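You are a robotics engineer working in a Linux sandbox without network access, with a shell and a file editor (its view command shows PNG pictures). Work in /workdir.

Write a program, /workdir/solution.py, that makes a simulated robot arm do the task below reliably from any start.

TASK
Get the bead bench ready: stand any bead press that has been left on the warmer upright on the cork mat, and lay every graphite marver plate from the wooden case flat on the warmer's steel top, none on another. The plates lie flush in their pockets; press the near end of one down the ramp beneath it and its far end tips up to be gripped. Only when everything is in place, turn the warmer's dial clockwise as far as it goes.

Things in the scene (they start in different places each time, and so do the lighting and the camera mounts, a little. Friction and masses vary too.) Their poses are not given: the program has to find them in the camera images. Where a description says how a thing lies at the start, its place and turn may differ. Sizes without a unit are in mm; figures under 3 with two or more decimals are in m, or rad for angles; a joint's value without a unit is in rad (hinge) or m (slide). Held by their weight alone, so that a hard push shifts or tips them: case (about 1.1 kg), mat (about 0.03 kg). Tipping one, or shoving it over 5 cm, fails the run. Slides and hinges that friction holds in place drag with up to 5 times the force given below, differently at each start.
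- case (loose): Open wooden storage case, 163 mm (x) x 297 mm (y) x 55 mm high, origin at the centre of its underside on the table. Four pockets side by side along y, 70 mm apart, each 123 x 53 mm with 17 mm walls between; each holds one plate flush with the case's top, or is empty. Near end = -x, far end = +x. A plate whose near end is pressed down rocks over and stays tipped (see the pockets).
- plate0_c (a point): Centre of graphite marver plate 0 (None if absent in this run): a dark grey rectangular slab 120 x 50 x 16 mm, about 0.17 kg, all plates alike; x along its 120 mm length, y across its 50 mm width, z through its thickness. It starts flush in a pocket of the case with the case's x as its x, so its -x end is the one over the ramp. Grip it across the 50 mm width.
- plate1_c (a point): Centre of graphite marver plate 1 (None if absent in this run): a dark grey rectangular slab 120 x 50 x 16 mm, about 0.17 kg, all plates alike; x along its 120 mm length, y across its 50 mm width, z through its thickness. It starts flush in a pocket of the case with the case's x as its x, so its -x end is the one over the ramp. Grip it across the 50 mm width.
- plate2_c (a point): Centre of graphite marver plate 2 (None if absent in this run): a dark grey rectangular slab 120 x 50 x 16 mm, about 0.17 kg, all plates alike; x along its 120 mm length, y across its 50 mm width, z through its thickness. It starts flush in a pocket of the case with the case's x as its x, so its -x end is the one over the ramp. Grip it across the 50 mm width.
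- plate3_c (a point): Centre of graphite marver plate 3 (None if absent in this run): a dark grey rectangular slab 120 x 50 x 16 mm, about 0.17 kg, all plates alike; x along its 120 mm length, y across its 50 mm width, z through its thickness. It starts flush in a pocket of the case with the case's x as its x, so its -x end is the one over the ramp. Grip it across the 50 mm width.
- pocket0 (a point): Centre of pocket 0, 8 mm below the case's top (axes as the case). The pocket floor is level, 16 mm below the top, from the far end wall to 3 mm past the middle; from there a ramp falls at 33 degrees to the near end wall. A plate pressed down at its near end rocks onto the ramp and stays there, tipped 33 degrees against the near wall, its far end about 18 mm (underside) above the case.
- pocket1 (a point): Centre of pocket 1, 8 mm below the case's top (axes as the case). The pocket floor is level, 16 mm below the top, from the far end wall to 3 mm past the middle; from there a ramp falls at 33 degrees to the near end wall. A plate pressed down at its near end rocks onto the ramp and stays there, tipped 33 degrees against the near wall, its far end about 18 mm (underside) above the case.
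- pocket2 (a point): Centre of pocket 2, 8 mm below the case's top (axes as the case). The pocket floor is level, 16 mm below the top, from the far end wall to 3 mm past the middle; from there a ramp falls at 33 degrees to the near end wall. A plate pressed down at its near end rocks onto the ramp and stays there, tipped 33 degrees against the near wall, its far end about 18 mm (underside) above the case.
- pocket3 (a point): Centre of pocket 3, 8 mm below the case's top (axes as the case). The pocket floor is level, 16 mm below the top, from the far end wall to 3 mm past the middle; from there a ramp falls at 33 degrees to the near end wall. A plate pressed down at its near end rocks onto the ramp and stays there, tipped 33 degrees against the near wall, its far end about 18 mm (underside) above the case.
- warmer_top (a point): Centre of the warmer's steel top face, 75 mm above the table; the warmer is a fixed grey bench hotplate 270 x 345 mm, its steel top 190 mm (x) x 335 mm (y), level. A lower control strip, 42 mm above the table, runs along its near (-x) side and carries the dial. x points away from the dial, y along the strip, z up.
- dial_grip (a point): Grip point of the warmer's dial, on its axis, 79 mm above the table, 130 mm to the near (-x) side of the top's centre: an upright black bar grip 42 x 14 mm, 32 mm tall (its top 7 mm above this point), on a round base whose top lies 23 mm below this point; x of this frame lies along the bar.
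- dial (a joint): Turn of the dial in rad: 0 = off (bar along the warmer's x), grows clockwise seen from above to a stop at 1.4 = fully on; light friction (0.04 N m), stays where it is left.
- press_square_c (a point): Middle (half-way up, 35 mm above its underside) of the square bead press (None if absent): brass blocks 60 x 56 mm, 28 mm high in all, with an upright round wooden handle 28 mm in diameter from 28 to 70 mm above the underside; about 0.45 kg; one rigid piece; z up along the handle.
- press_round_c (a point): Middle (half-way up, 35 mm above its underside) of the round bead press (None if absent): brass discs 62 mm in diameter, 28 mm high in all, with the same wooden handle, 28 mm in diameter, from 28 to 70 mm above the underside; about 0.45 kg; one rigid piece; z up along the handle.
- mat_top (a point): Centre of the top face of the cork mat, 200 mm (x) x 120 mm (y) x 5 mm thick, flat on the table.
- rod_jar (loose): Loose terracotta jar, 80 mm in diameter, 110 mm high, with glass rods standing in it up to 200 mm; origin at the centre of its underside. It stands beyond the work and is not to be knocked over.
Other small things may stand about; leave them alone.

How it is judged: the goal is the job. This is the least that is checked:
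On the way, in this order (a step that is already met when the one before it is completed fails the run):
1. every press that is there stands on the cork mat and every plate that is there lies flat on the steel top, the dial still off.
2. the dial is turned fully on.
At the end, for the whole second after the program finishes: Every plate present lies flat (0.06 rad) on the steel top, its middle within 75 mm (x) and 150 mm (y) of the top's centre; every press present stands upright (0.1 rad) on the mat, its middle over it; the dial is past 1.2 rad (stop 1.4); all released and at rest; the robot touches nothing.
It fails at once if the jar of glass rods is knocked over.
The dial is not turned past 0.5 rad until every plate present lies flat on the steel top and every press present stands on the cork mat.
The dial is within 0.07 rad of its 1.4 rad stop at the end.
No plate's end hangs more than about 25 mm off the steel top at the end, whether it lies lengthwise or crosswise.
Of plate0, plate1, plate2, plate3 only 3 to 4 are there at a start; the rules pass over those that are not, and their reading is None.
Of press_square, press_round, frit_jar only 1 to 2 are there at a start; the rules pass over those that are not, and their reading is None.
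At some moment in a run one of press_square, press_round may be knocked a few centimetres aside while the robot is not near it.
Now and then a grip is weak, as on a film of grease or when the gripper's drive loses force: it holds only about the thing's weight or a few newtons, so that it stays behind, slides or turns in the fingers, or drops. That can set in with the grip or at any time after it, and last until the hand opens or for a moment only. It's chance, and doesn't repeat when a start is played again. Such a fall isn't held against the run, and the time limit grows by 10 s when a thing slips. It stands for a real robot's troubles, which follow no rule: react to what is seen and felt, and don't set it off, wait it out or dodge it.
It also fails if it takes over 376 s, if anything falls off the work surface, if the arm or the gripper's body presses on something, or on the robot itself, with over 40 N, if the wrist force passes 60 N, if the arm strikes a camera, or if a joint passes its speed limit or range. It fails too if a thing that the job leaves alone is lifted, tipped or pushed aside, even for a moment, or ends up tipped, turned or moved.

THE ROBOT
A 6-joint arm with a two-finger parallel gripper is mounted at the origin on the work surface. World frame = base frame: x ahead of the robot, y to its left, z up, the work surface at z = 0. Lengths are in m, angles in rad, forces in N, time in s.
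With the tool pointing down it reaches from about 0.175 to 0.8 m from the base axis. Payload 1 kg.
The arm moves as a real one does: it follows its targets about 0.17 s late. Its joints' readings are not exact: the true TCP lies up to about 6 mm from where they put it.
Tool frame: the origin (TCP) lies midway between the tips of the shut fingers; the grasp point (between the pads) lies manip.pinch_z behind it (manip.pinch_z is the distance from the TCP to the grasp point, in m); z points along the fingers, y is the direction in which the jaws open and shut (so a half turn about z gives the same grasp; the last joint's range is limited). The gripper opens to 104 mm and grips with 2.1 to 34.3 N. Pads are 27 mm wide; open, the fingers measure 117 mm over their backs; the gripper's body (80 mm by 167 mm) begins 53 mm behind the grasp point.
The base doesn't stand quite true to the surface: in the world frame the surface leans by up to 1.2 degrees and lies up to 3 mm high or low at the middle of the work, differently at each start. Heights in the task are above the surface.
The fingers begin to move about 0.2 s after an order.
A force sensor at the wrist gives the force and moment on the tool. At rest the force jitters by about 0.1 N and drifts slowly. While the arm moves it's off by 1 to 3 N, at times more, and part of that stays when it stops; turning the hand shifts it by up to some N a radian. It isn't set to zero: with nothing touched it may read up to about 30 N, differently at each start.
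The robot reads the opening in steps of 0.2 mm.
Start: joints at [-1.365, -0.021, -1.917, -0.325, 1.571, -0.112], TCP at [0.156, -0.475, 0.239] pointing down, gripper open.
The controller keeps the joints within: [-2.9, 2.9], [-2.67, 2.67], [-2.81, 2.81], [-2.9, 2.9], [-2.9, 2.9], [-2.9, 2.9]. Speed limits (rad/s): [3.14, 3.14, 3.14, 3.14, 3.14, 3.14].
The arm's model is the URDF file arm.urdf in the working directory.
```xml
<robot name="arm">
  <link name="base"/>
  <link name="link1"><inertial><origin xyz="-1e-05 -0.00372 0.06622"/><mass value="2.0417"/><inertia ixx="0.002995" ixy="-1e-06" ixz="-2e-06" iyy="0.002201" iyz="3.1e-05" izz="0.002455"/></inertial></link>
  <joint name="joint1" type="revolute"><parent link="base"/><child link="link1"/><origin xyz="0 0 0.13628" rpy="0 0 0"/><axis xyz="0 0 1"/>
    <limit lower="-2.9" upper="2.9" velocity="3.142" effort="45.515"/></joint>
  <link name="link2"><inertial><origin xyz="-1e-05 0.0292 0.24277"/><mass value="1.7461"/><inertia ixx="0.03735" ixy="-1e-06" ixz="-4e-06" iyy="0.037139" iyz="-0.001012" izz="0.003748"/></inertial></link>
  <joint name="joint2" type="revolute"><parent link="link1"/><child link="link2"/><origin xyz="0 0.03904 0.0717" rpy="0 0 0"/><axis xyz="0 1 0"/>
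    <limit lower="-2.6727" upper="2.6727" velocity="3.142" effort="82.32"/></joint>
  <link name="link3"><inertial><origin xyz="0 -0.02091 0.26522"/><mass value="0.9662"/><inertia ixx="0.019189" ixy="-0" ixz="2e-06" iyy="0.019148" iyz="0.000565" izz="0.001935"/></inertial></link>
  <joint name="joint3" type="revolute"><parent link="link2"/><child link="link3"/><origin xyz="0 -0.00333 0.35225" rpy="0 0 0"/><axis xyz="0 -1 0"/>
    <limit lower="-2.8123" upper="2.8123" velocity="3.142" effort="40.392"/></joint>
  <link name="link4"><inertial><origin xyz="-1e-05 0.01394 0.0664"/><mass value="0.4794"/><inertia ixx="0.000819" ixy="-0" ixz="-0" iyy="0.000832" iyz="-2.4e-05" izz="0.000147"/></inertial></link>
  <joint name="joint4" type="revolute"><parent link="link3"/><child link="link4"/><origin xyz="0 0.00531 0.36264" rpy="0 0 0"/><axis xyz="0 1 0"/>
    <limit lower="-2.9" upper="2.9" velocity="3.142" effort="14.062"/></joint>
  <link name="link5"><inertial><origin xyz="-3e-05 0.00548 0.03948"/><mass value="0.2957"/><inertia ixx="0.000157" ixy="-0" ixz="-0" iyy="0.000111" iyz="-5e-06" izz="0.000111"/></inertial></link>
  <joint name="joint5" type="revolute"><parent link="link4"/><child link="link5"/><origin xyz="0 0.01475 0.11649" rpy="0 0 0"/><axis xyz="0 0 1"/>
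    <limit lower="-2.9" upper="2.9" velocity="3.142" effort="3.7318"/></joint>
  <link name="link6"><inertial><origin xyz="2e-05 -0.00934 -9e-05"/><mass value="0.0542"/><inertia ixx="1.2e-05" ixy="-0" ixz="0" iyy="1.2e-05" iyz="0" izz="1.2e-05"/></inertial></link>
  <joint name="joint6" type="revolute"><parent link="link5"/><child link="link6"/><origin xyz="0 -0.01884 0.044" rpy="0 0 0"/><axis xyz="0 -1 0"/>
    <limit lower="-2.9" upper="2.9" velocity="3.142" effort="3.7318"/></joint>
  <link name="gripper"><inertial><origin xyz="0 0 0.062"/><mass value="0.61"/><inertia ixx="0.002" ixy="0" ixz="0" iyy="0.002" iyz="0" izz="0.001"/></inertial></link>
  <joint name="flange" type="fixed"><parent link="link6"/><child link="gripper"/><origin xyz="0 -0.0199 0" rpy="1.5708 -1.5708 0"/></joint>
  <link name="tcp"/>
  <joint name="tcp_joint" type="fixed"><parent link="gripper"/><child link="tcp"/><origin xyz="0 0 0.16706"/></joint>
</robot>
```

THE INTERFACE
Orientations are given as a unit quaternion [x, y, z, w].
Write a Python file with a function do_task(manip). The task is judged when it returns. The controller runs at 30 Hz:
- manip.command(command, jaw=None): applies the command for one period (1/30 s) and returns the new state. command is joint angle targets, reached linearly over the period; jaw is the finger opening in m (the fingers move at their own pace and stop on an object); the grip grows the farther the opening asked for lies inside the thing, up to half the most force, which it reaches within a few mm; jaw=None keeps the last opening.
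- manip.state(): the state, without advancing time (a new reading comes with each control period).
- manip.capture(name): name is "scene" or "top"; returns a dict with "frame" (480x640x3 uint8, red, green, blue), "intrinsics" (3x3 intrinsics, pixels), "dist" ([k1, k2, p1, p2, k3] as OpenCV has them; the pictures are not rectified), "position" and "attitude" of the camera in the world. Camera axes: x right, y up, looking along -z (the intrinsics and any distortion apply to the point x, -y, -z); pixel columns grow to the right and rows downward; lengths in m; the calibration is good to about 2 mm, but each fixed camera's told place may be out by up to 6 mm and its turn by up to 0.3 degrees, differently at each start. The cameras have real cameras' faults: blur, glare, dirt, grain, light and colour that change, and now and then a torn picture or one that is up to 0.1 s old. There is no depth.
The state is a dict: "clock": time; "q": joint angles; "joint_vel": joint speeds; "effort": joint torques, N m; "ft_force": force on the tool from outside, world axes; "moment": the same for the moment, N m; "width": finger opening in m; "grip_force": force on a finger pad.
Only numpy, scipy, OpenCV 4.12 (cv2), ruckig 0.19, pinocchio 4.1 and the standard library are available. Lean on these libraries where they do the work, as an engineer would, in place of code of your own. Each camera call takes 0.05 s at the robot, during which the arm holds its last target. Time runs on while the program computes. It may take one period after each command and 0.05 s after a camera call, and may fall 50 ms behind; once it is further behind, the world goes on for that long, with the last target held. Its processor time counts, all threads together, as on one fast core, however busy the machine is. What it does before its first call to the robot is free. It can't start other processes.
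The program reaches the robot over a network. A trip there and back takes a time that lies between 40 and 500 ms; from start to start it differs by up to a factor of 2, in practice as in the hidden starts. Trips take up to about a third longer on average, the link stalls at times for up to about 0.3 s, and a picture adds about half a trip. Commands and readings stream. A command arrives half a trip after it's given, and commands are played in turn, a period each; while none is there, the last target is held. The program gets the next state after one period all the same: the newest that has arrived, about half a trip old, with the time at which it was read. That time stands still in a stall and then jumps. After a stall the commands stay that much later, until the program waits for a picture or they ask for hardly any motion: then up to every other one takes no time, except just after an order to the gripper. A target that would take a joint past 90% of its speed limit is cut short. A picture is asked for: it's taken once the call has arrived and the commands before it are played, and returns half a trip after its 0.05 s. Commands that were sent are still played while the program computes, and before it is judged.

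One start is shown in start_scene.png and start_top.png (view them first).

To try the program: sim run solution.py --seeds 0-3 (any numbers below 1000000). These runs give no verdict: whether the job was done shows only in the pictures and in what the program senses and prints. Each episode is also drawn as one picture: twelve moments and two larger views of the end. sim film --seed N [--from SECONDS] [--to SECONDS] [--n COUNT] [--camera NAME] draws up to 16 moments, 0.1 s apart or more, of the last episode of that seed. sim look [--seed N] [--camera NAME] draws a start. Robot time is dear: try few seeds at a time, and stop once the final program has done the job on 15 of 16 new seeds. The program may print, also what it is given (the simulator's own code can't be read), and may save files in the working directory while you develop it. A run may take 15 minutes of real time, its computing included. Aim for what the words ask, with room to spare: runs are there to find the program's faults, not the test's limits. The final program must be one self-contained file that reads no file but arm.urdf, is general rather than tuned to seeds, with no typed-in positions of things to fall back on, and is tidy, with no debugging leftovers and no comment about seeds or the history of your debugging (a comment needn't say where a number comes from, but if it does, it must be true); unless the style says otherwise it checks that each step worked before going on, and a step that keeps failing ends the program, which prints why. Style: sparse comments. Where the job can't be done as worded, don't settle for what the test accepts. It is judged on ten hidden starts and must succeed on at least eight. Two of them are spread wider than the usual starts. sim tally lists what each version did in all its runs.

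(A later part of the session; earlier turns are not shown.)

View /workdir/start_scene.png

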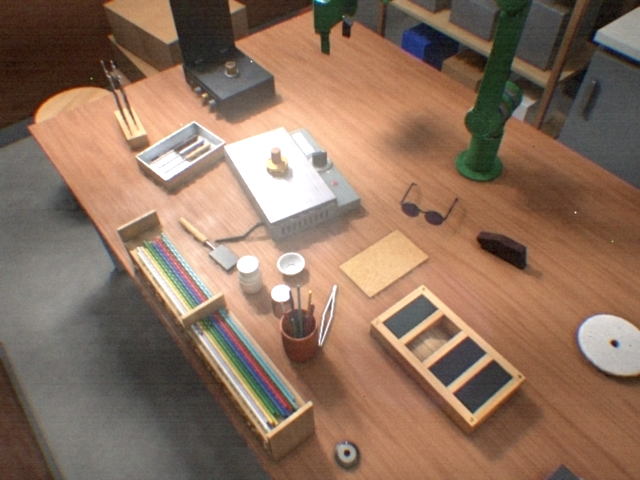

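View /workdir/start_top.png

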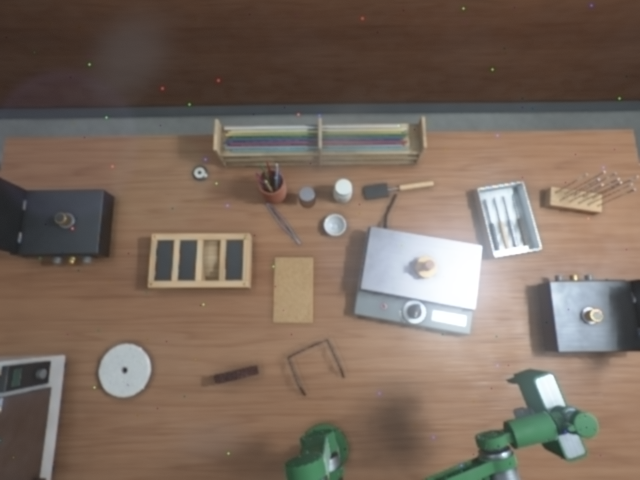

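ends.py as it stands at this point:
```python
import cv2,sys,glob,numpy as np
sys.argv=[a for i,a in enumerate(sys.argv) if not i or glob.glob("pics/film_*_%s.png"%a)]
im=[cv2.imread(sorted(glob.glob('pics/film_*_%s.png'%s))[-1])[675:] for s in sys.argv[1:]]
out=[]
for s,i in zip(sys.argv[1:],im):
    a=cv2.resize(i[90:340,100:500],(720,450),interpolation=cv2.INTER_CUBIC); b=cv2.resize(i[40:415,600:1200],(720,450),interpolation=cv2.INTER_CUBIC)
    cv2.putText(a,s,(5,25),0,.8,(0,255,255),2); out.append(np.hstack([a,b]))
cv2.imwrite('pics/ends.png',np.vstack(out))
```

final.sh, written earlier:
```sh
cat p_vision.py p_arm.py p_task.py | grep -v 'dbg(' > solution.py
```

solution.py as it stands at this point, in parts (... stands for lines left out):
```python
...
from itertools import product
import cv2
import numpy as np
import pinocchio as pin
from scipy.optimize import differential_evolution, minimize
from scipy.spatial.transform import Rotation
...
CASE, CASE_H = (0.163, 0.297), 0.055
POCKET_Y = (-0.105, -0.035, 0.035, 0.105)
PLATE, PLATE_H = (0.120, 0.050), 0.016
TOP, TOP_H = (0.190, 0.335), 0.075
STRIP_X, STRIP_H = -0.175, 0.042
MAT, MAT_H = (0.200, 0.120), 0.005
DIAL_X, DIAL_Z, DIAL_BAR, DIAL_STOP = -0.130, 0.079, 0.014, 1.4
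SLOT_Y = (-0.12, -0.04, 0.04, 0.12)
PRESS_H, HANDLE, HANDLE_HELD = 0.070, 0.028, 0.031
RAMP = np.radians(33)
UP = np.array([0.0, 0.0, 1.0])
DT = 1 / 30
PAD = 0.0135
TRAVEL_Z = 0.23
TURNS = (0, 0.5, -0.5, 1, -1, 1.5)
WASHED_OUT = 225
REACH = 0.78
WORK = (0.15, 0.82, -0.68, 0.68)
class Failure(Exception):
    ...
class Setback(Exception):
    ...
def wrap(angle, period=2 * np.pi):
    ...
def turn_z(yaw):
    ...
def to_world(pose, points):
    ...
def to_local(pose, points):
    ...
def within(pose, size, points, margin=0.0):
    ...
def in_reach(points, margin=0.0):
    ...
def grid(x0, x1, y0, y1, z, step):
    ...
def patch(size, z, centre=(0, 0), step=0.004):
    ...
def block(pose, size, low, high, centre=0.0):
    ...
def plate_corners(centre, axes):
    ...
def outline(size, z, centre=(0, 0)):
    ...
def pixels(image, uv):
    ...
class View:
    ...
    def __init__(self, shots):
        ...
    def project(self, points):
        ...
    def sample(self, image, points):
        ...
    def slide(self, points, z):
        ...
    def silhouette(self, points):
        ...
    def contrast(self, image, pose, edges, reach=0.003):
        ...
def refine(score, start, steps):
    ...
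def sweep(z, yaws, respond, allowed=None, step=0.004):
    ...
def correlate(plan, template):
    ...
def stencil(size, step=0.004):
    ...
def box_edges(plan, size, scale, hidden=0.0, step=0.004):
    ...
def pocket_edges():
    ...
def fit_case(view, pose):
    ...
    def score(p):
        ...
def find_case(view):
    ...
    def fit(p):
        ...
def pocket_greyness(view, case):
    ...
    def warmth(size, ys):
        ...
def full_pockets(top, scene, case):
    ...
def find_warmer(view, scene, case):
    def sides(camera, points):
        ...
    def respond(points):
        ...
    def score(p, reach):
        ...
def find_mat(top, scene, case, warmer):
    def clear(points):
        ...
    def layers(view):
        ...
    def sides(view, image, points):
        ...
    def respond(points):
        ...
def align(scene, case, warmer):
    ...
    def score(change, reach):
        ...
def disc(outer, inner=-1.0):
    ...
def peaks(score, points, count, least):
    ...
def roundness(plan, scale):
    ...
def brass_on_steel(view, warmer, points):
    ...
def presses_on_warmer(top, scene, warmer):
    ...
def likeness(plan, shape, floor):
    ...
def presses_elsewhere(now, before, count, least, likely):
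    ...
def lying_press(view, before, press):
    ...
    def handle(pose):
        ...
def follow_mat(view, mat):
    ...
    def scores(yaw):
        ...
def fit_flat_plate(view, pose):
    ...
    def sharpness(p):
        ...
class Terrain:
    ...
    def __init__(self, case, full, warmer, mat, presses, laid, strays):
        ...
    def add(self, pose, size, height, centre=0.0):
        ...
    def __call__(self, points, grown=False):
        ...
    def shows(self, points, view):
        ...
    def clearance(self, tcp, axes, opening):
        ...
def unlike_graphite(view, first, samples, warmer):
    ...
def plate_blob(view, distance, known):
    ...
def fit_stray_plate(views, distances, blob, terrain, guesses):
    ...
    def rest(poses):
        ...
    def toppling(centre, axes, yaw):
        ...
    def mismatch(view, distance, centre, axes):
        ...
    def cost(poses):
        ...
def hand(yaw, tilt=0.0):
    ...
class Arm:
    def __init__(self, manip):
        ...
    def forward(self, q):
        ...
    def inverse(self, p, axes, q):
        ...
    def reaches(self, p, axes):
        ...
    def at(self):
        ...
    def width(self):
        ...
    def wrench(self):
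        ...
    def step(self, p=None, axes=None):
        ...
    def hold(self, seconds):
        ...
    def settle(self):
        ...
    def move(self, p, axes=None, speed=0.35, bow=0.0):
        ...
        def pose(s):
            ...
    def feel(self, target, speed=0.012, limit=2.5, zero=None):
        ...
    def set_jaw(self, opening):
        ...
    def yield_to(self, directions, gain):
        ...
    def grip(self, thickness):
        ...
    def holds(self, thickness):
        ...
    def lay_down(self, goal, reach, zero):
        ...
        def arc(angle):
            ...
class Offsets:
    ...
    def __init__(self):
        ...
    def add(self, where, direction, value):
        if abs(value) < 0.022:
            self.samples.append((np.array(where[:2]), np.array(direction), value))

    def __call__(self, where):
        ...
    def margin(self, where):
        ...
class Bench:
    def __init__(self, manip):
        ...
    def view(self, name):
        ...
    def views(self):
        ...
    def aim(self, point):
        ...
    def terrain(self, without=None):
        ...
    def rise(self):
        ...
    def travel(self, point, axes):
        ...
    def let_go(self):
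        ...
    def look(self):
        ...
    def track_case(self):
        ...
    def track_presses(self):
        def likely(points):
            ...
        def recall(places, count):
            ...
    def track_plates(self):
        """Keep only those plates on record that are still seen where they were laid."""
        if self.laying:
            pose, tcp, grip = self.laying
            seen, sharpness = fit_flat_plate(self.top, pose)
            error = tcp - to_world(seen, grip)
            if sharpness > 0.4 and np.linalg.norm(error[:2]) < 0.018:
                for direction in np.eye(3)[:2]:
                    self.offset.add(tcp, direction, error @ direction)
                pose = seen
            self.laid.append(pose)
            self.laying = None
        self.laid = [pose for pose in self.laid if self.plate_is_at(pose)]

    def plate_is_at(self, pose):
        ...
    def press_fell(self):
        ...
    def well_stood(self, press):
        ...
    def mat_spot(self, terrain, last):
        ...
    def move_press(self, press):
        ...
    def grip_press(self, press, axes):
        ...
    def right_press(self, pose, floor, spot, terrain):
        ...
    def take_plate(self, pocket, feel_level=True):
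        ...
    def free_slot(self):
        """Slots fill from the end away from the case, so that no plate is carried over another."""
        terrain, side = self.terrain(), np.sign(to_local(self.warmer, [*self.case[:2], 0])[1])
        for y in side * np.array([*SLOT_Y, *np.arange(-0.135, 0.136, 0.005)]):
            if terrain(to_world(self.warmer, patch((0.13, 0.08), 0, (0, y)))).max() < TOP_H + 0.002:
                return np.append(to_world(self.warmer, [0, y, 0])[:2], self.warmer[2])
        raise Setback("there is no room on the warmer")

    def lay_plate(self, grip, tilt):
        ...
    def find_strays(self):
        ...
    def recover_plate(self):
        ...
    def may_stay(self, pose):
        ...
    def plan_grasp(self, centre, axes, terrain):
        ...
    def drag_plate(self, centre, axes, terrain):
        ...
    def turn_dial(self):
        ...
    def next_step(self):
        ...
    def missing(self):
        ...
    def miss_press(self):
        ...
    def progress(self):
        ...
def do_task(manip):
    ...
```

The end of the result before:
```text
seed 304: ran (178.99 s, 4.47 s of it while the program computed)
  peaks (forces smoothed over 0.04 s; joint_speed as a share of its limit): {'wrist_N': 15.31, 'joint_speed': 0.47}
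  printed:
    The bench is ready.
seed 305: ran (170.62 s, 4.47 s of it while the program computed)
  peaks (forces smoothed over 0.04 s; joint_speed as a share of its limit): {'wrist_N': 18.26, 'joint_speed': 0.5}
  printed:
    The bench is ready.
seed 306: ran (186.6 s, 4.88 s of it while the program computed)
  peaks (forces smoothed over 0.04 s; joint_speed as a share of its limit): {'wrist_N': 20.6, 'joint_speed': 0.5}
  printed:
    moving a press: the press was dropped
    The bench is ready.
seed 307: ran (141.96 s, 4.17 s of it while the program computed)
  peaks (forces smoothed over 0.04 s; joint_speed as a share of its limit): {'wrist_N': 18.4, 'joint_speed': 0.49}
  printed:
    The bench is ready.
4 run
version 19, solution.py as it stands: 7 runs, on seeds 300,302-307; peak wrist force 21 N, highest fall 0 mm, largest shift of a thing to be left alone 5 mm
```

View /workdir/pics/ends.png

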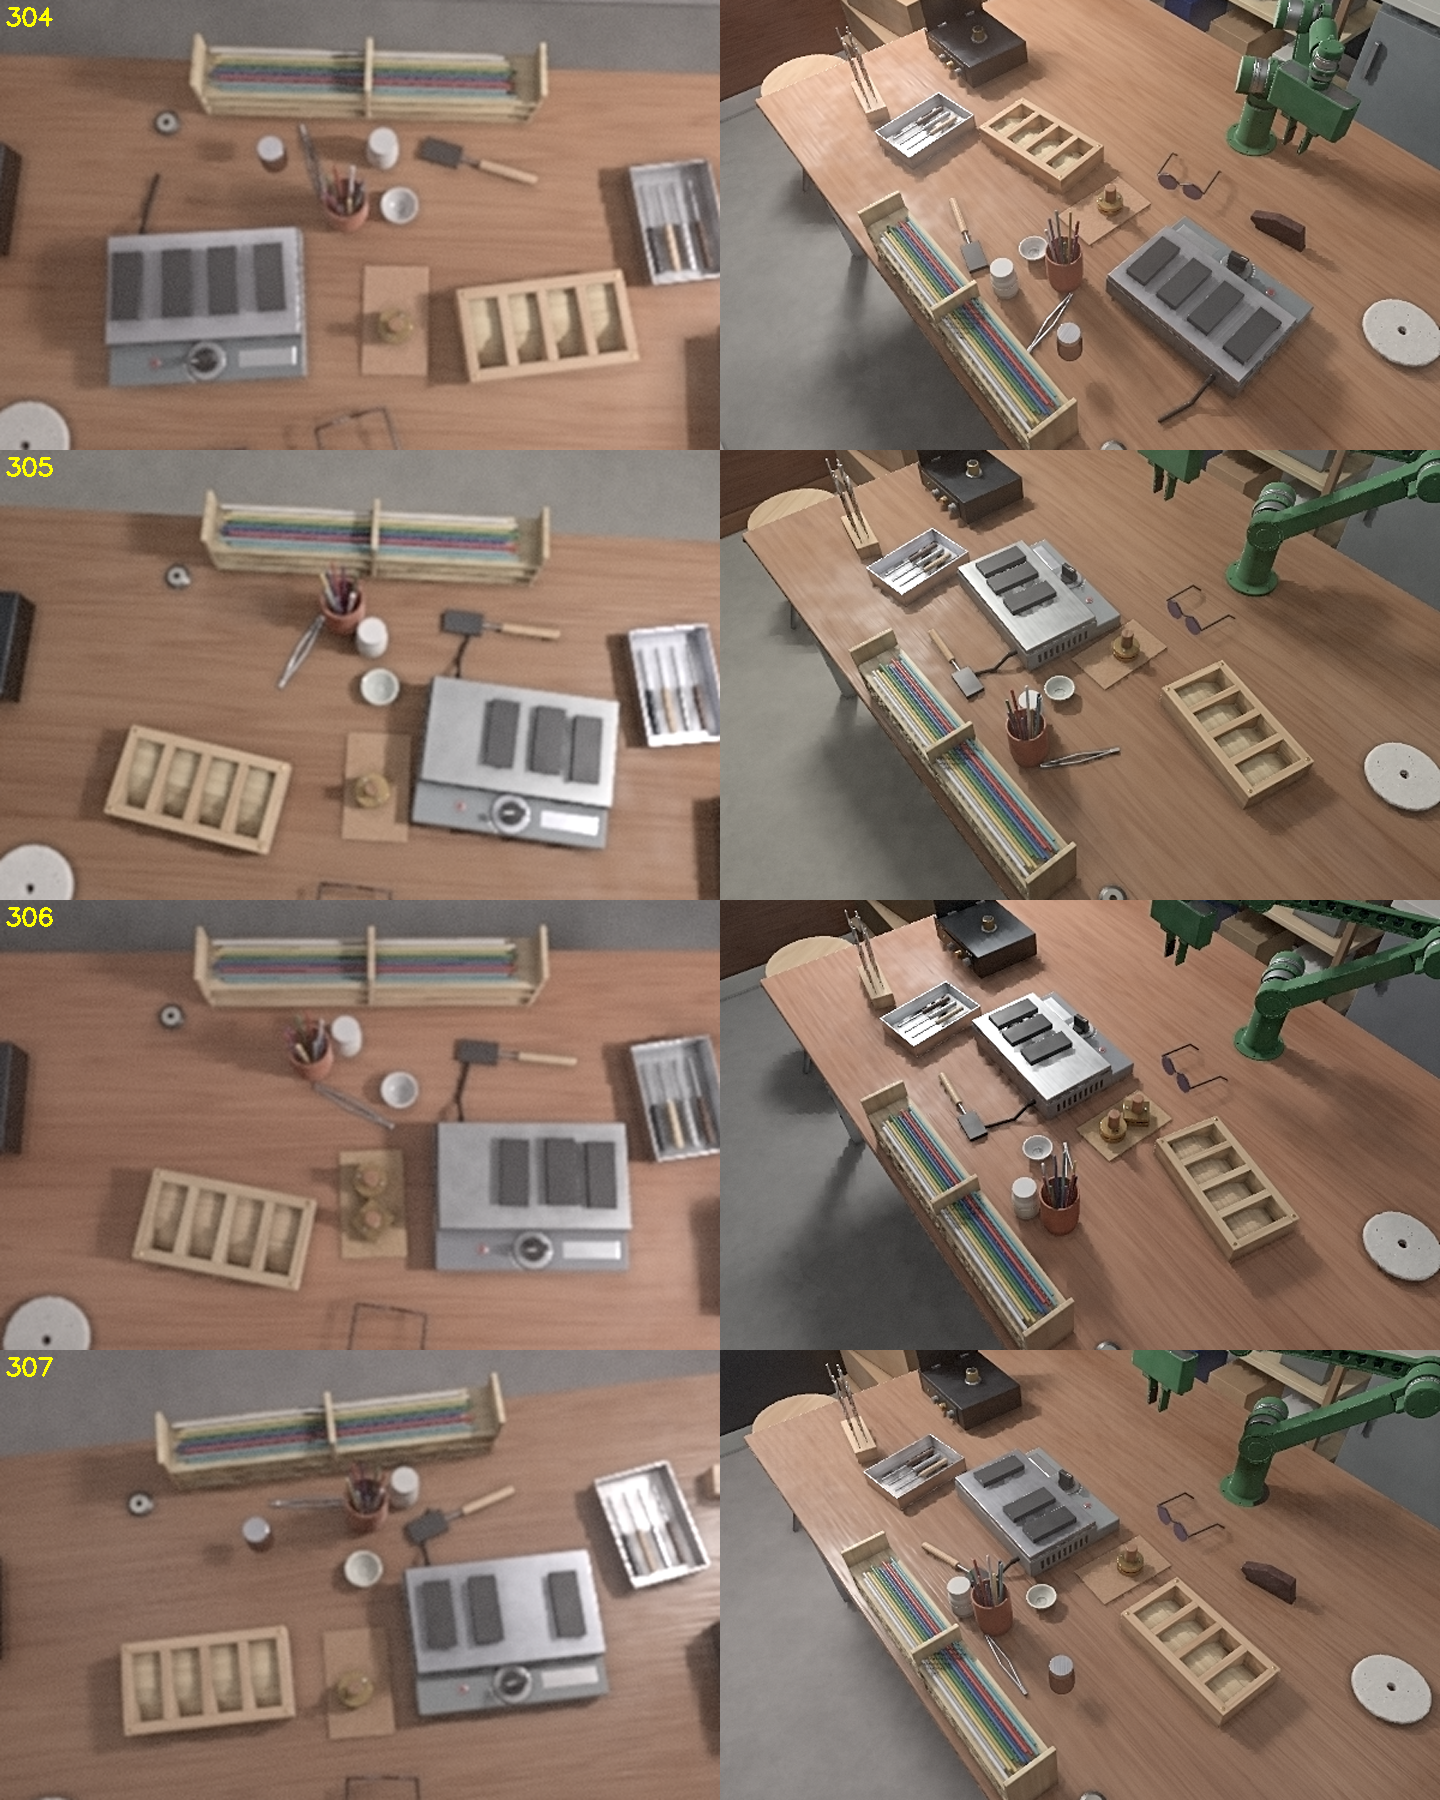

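```bash
cd /workdir && python - <<'E'
import pickle,glob,os
for f in sorted(glob.glob('data/run_*'),key=os.path.getmtime):
    r,s,m=pickle.load(open(f,'rb'))
    x=[t for i,t in m if t.startswith('seen')]
    if x: print(f[-14:-4],' | '.join(t[5:] for t in x[:2]))
E
```

View /workdir/pics/film_54_200.png

```text
9992356679 [-0.0001, -0.0026] -0.0117 0.6218 | [0.0022, -0.0043] -0.0247 0.6608
9992423321 [0.0044, 0.0062] -0.0313 0.6054 | [0.0039, 0.0071] -0.0081 0.5878
_740121100 [0.0051, -0.0049] [-0.004, 0.0035, -0.0026] 0.6355000138282776 | [0.005, -0.0041] [0.0005, -0.002, -0.0062] 0.5303999781608582
1695526892 [0.0066, -0.0014] [0.0002, -0.0038, -0.0004] 0.4245 | [0.0007, -0.002] [0.0074, -0.0007, -0.0231] 0.4727
2234530549 [-0.0045, 0.0052] [0.0105, -0.0065, 0.0063] 0.4301 | [-0.0013, 0.0034] [-0.0016, 0.0021, 0.0128] 0.3824
2234530654 [0.0027, 0.0042] [0.0055, -0.0021, -0.05] 0.5067 | [0.0036, 0.0026] [0.001, 0.0028, -0.0214] 0.5232
3335005383 [0.0026, -0.0004] [0.0038, -0.0035, 0.0205] 0.645 | [0.0015, -0.0015] [0.0028, 0.0007, 0.0202] 0.6283
4060005854 [-0.0061, -0.0009] [0.0016, 0.0003, -0.0361] 0.5073 | [-0.0047, -0.0013] [-0.0002, 0.0014, -0.0005] 0.5347
4059971717 [0.0051, -0.005] [-0.0017, 0.009, -0.0185] 0.6374 | [0.0059, -0.005] [-0.0, -0.0008, -0.011] 0.5447
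4060032450 [0.0055, 0.0143] [-0.0021, -0.0057, -0.0492] 0.5389 | [0.0036, 0.0125] [0.0025, 0.0034, -0.0228] 0.548
4333114786 [0.0086, -0.0124] [-0.0013, 0.0106, -0.0046] 0.668 | [0.008, -0.0114] [0.0019, -0.0003, -0.0259] 0.5968
4332588236 [-0.0073, -0.0037] [0.0043, 0.0007, -0.0216] 0.4705 | [-0.0063, -0.005] [0.0004, 0.0016, 0.0056] 0.48
4332770345 [0.0052, 0.0018] [-0.0002, 0.0022, 0.0017] 0.6627 | [0.0046, 0.0025] [0.0016, -0.0011, -0.011] 0.6477
4332674972 [0.0061, -0.0044] [0.0002, 0.0081, -0.0118] 0.6866 | [0.0079, -0.0021] [-0.0013, -0.0011, -0.0248] 0.6363
```

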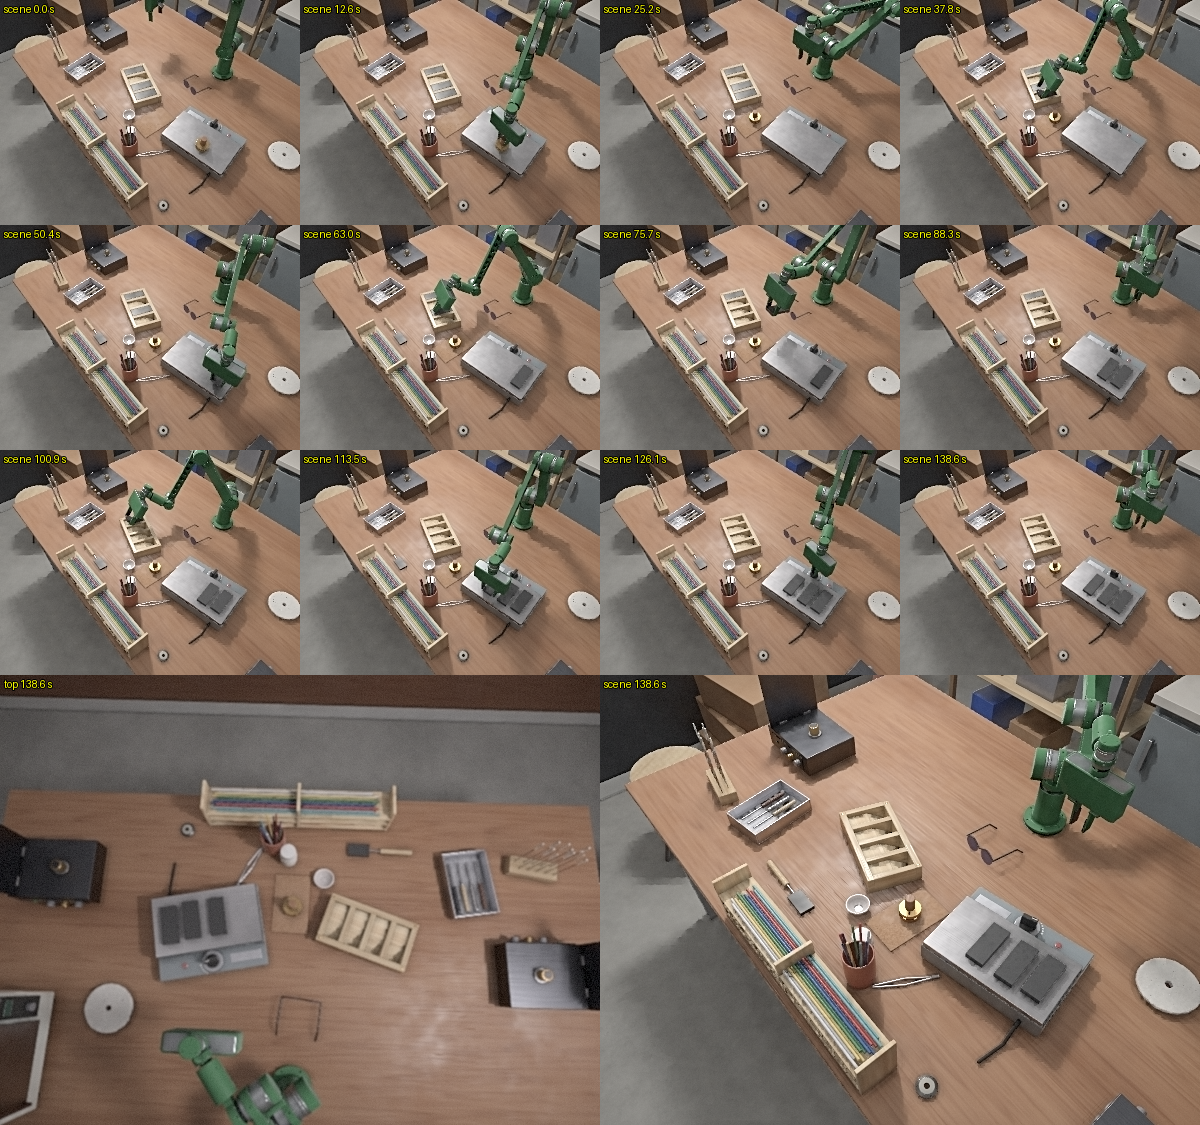

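```bash
cd /workdir && python - <<'E'
import glob
def edit(pairs):
    for a,b in pairs:
        hits=[f for f in glob.glob('p_*.py') if a in open(f).read()]
        assert len(hits)==1,a
        s=open(hits[0]).read(); assert s.count(a)==1; open(hits[0],'w').write(s.replace(a,b))
edit([("if abs(value) < 0.022:","if abs(value) < 0.025:"),
("np.linalg.norm(error[:2]) < 0.018:","np.all(np.abs(error[:2]) < [0.02, 0.025]):"),
("""        for y in side * np.array([*SLOT_Y, *np.arange(-0.135, 0.136, 0.005)]):
            if terrain(to_world(self.warmer, patch((0.13, 0.08), 0, (0, y)))).max() < TOP_H + 0.002:
                return np.append(to_world(self.warmer, [0, y, 0])[:2], self.warmer[2])
""","""        roomy = [(y + shift, 0.088) for y in SLOT_Y for shift in (0, 0.006, 0.012)]
        for y, width in roomy + [(y, 0.08) for y in np.arange(-0.135, 0.136, 0.005)]:
            if terrain(to_world(self.warmer, patch((0.13, width), 0, (0, side * y)))).max() < TOP_H + 0.002:
                return np.append(to_world(self.warmer, [0, side * y, 0])[:2], self.warmer[2])
""")])
E
sh final.sh; python - <<'E'
import solution as S,numpy as np
for side in (1,-1):
  for d in (-0.02,0,0.012,0.017,0.022,0.027):
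    b=S.Bench.__new__(S.Bench); b.case=np.array([.45,.28*side,0]); b.warmer=np.array([.5,-.28*side,.1]); b.mat=np.array([.45,0,0.]); b.full=[];b.presses=[];b.laid=[];b.strays=[]
    for k in range(4):
        p=b.free_slot()
        if k==0: p[:2]=S.to_world(p,[0,side*d,0])[:2]
        b.laid.append(p)
    print(side,d,[round(S.to_local(b.warmer,[*p[:2],0])[1],3).item() for p in b.laid])
E
sim run solution.py --seeds 400-403 | grep -v drawn; python ends.py 400 401 402 403; sim tally | tail -1
```

View /workdir/pics/ends.png

```text
1 -0.02 [-0.14, -0.04, 0.04, 0.12]
1 0 [-0.12, -0.04, 0.04, 0.12]
1 0.012 [-0.108, -0.034, 0.04, 0.12]
1 0.017 [-0.103, -0.028, 0.046, 0.12]
1 0.022 [-0.098, -0.028, 0.046, 0.12]
seed 400: ran (200.6 s, 4.62 s of it while the program computed)
  peaks (forces smoothed over 0.04 s; joint_speed as a share of its limit): {'wrist_N': 19.97, 'joint_speed': 0.47}
  printed:
    The bench is ready.
seed 401: ran (169.96 s, 3.95 s of it while the program computed)
  peaks (forces smoothed over 0.04 s; joint_speed as a share of its limit): {'wrist_N': 14.38, 'joint_speed': 0.49}
  printed:
    The bench is ready.
seed 402: ran (181.73 s, 4.52 s of it while the program computed)
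  peaks (forces smoothed over 0.04 s; joint_speed as a share of its limit): {'wrist_N': 19.47, 'joint_speed': 0.5}
  printed:
    moving a press: the press was dropped
    moving a press: the press did not come up with the hand
    The bench is ready.
seed 403: ran (170.47 s, 4.12 s of it while the program computed)
  peaks (forces smoothed over 0.04 s; joint_speed as a share of its limit): {'wrist_N': 17.03, 'joint_speed': 0.51}
  printed:
    The bench is ready.
4 run
version 20, solution.py as it stands: 4 runs, on seeds 400-403; peak wrist force 20 N, highest fall 0 mm, largest shift of a thing to be left alone 6 mm
Traceback (most recent call last):
  File "<stdin>", line 6, in <module>
  File "/workdir/solution.py", line 1058, in free_slot
    raise Setback("there is no room on the warmer")
solution.Setback: there is no room on the warmer
```

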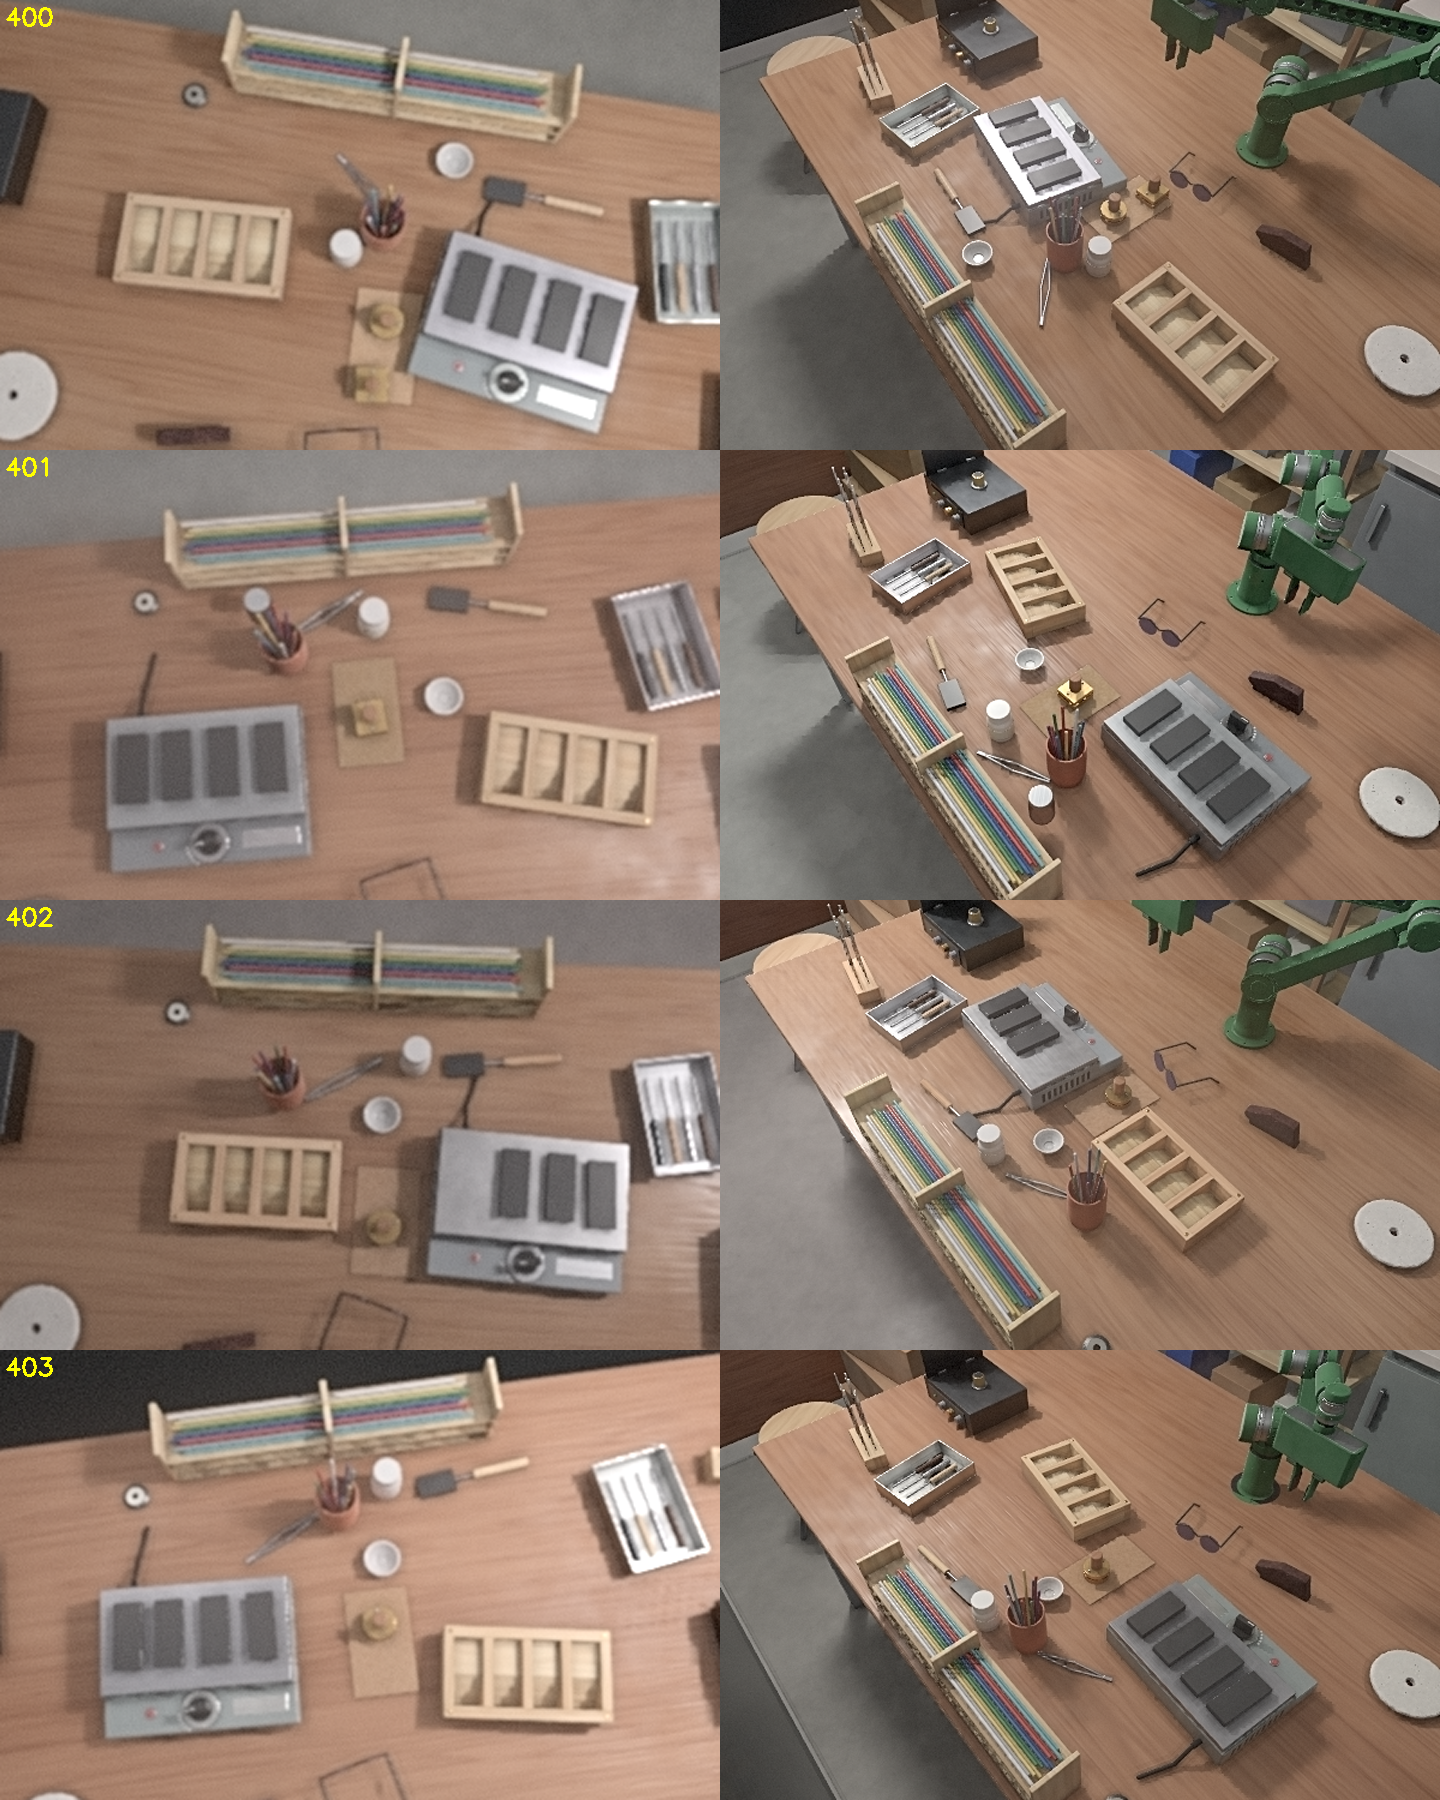

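```bash
cd /workdir && sim run solution.py --seeds 404-407 | grep -v drawn; python ends.py 404 405 406 407; sim tally | tail -1
```

View /workdir/pics/ends.png

```text
seed 404: ran (180.27 s, 4.57 s of it while the program computed)
  peaks (forces smoothed over 0.04 s; joint_speed as a share of its limit): {'wrist_N': 17.1, 'joint_speed': 0.49}
  printed:
    The bench is ready.
seed 405: ran (145.15 s, 4.07 s of it while the program computed)
  peaks (forces smoothed over 0.04 s; joint_speed as a share of its limit): {'wrist_N': 15.08, 'joint_speed': 0.49}
  printed:
    The bench is ready.
seed 406: ran (150.01 s, 4.18 s of it while the program computed)
  peaks (forces smoothed over 0.04 s; joint_speed as a share of its limit): {'wrist_N': 18.7, 'joint_speed': 0.48}
  printed:
    The bench is ready.
seed 407: ran (165.72 s, 4.49 s of it while the program computed)
  peaks (forces smoothed over 0.04 s; joint_speed as a share of its limit): {'wrist_N': 19.11, 'joint_speed': 0.5}
  printed:
    The bench is ready.
4 run
version 20, solution.py as it stands: 8 runs, on seeds 400-407; peak wrist force 20 N, highest fall 0 mm, largest shift of a thing to be left alone 6 mm
```

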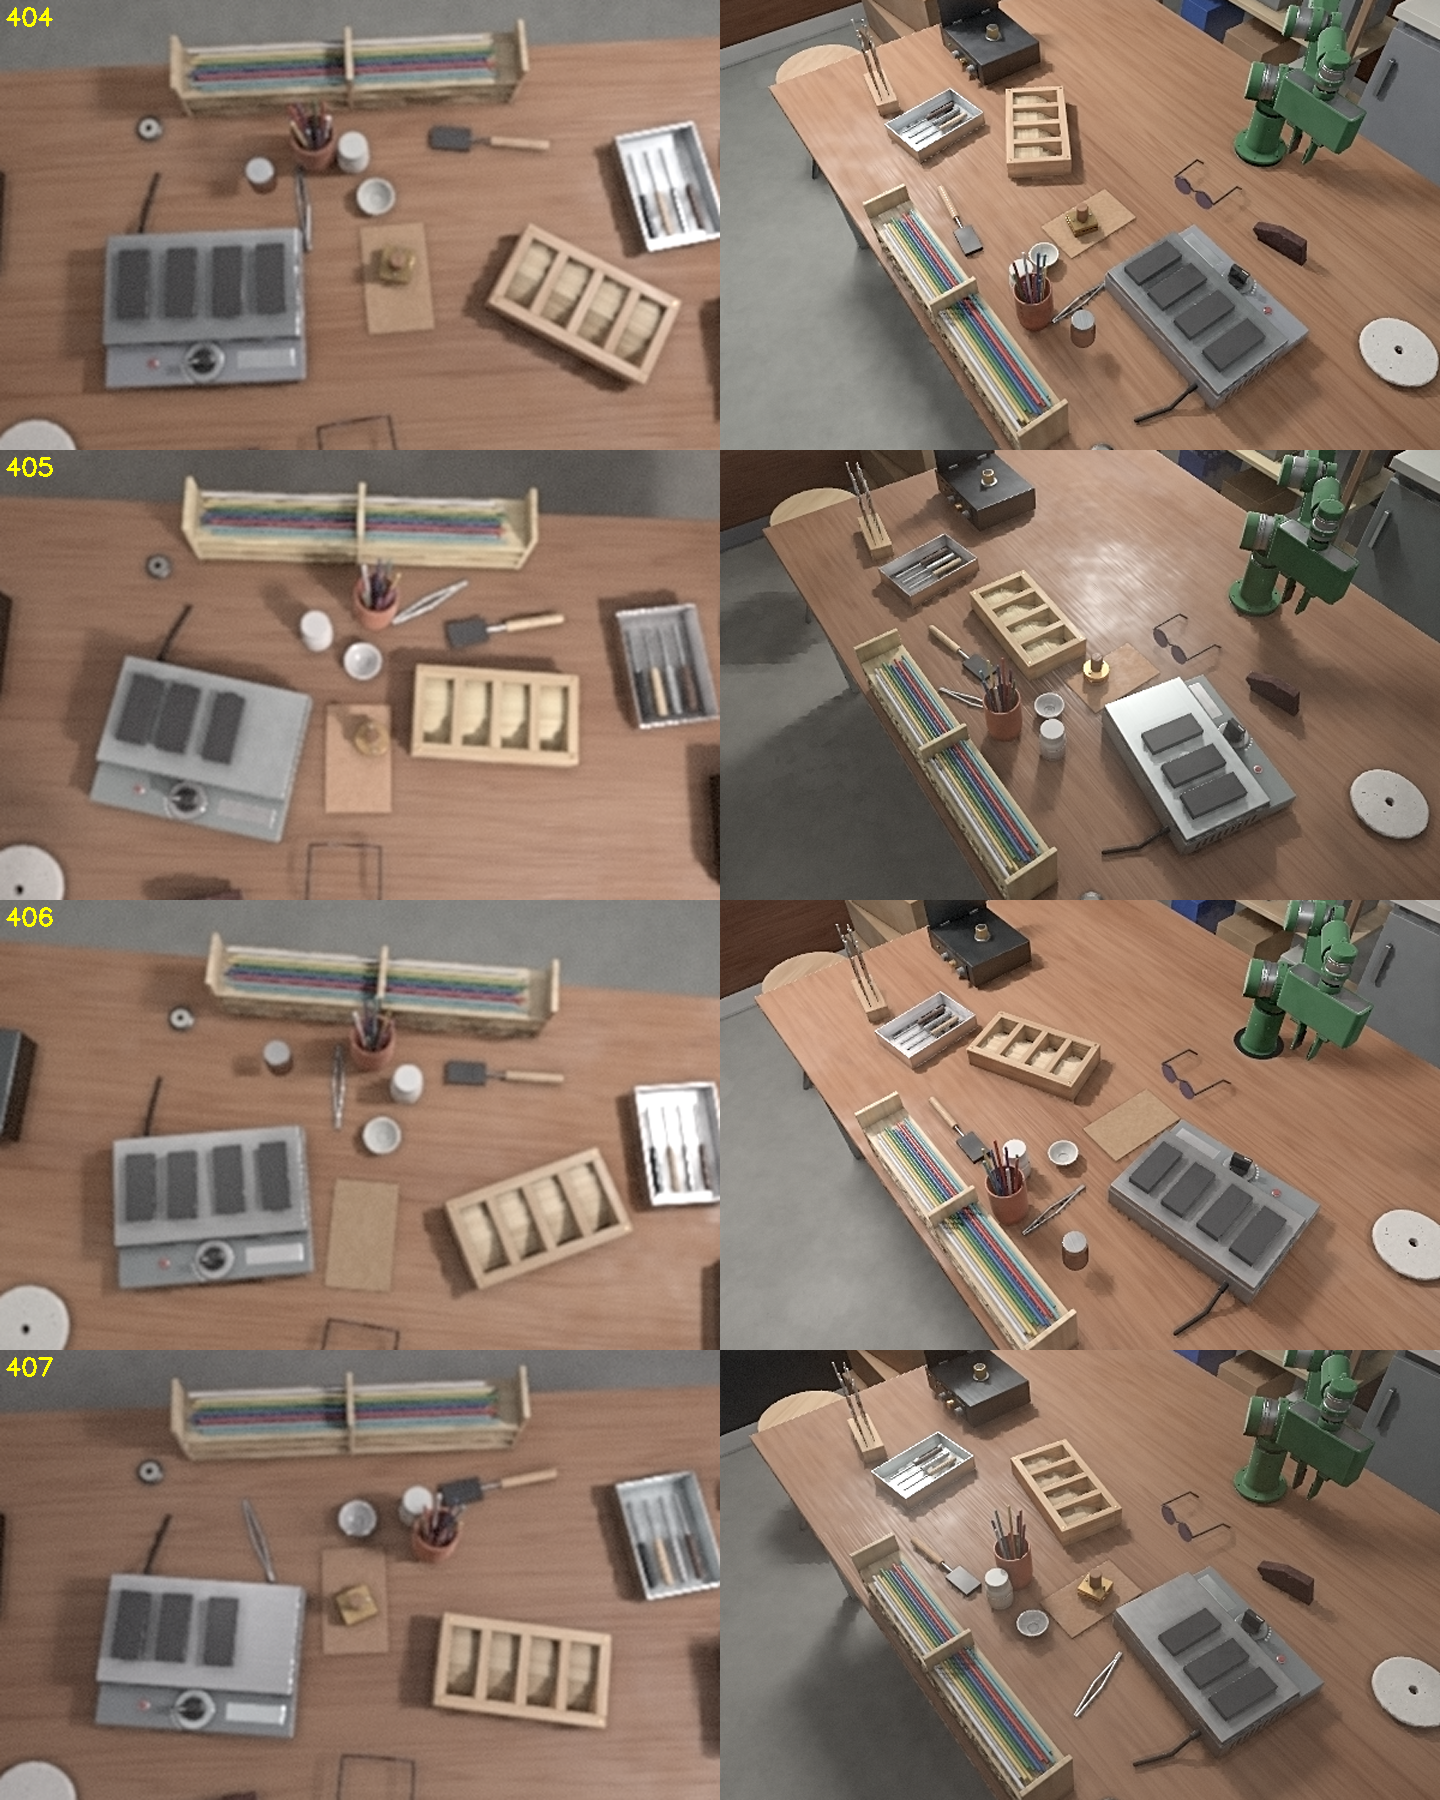

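```bash
cd /workdir && sim run solution.py --seeds 408-411 | grep -v drawn; python ends.py 408 409 410 411; sim tally | tail -1
```

View /workdir/pics/ends.png

```text
seed 408: ran (180.83 s, 10.61 s of it while the program computed)
  peaks (forces smoothed over 0.04 s; joint_speed as a share of its limit): {'wrist_N': 27.51, 'joint_speed': 0.52}
  printed:
    moving a plate: the plate was dropped
    recovering a plate: the fingers struck something above the fallen plate
    recovering a plate: the fingers struck something above the fallen plate
    Stopped: recovering a plate keeps failing: it had no lasting effect
seed 409: ran (191.72 s, 6.21 s of it while the program computed)
  peaks (forces smoothed over 0.04 s; joint_speed as a share of its limit): {'wrist_N': 19.56, 'joint_speed': 0.51}
  printed:
    moving a plate: the plate was dropped
    The bench is ready.
seed 410: ran (171.49 s, 4.65 s of it while the program computed)
  peaks (forces smoothed over 0.04 s; joint_speed as a share of its limit): {'wrist_N': 14.23, 'joint_speed': 0.5}
  printed:
    The bench is ready.
seed 411: ran (195.66 s, 5.22 s of it while the program computed)
  peaks (forces smoothed over 0.04 s; joint_speed as a share of its limit): {'wrist_N': 17.02, 'joint_speed': 0.49}
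  printed:
    The bench is ready.
4 run
version 20, solution.py as it stands: 12 runs, on seeds 400-411; peak wrist force 28 N, highest fall 0 mm, largest shift of a thing to be left alone 56 mm
```

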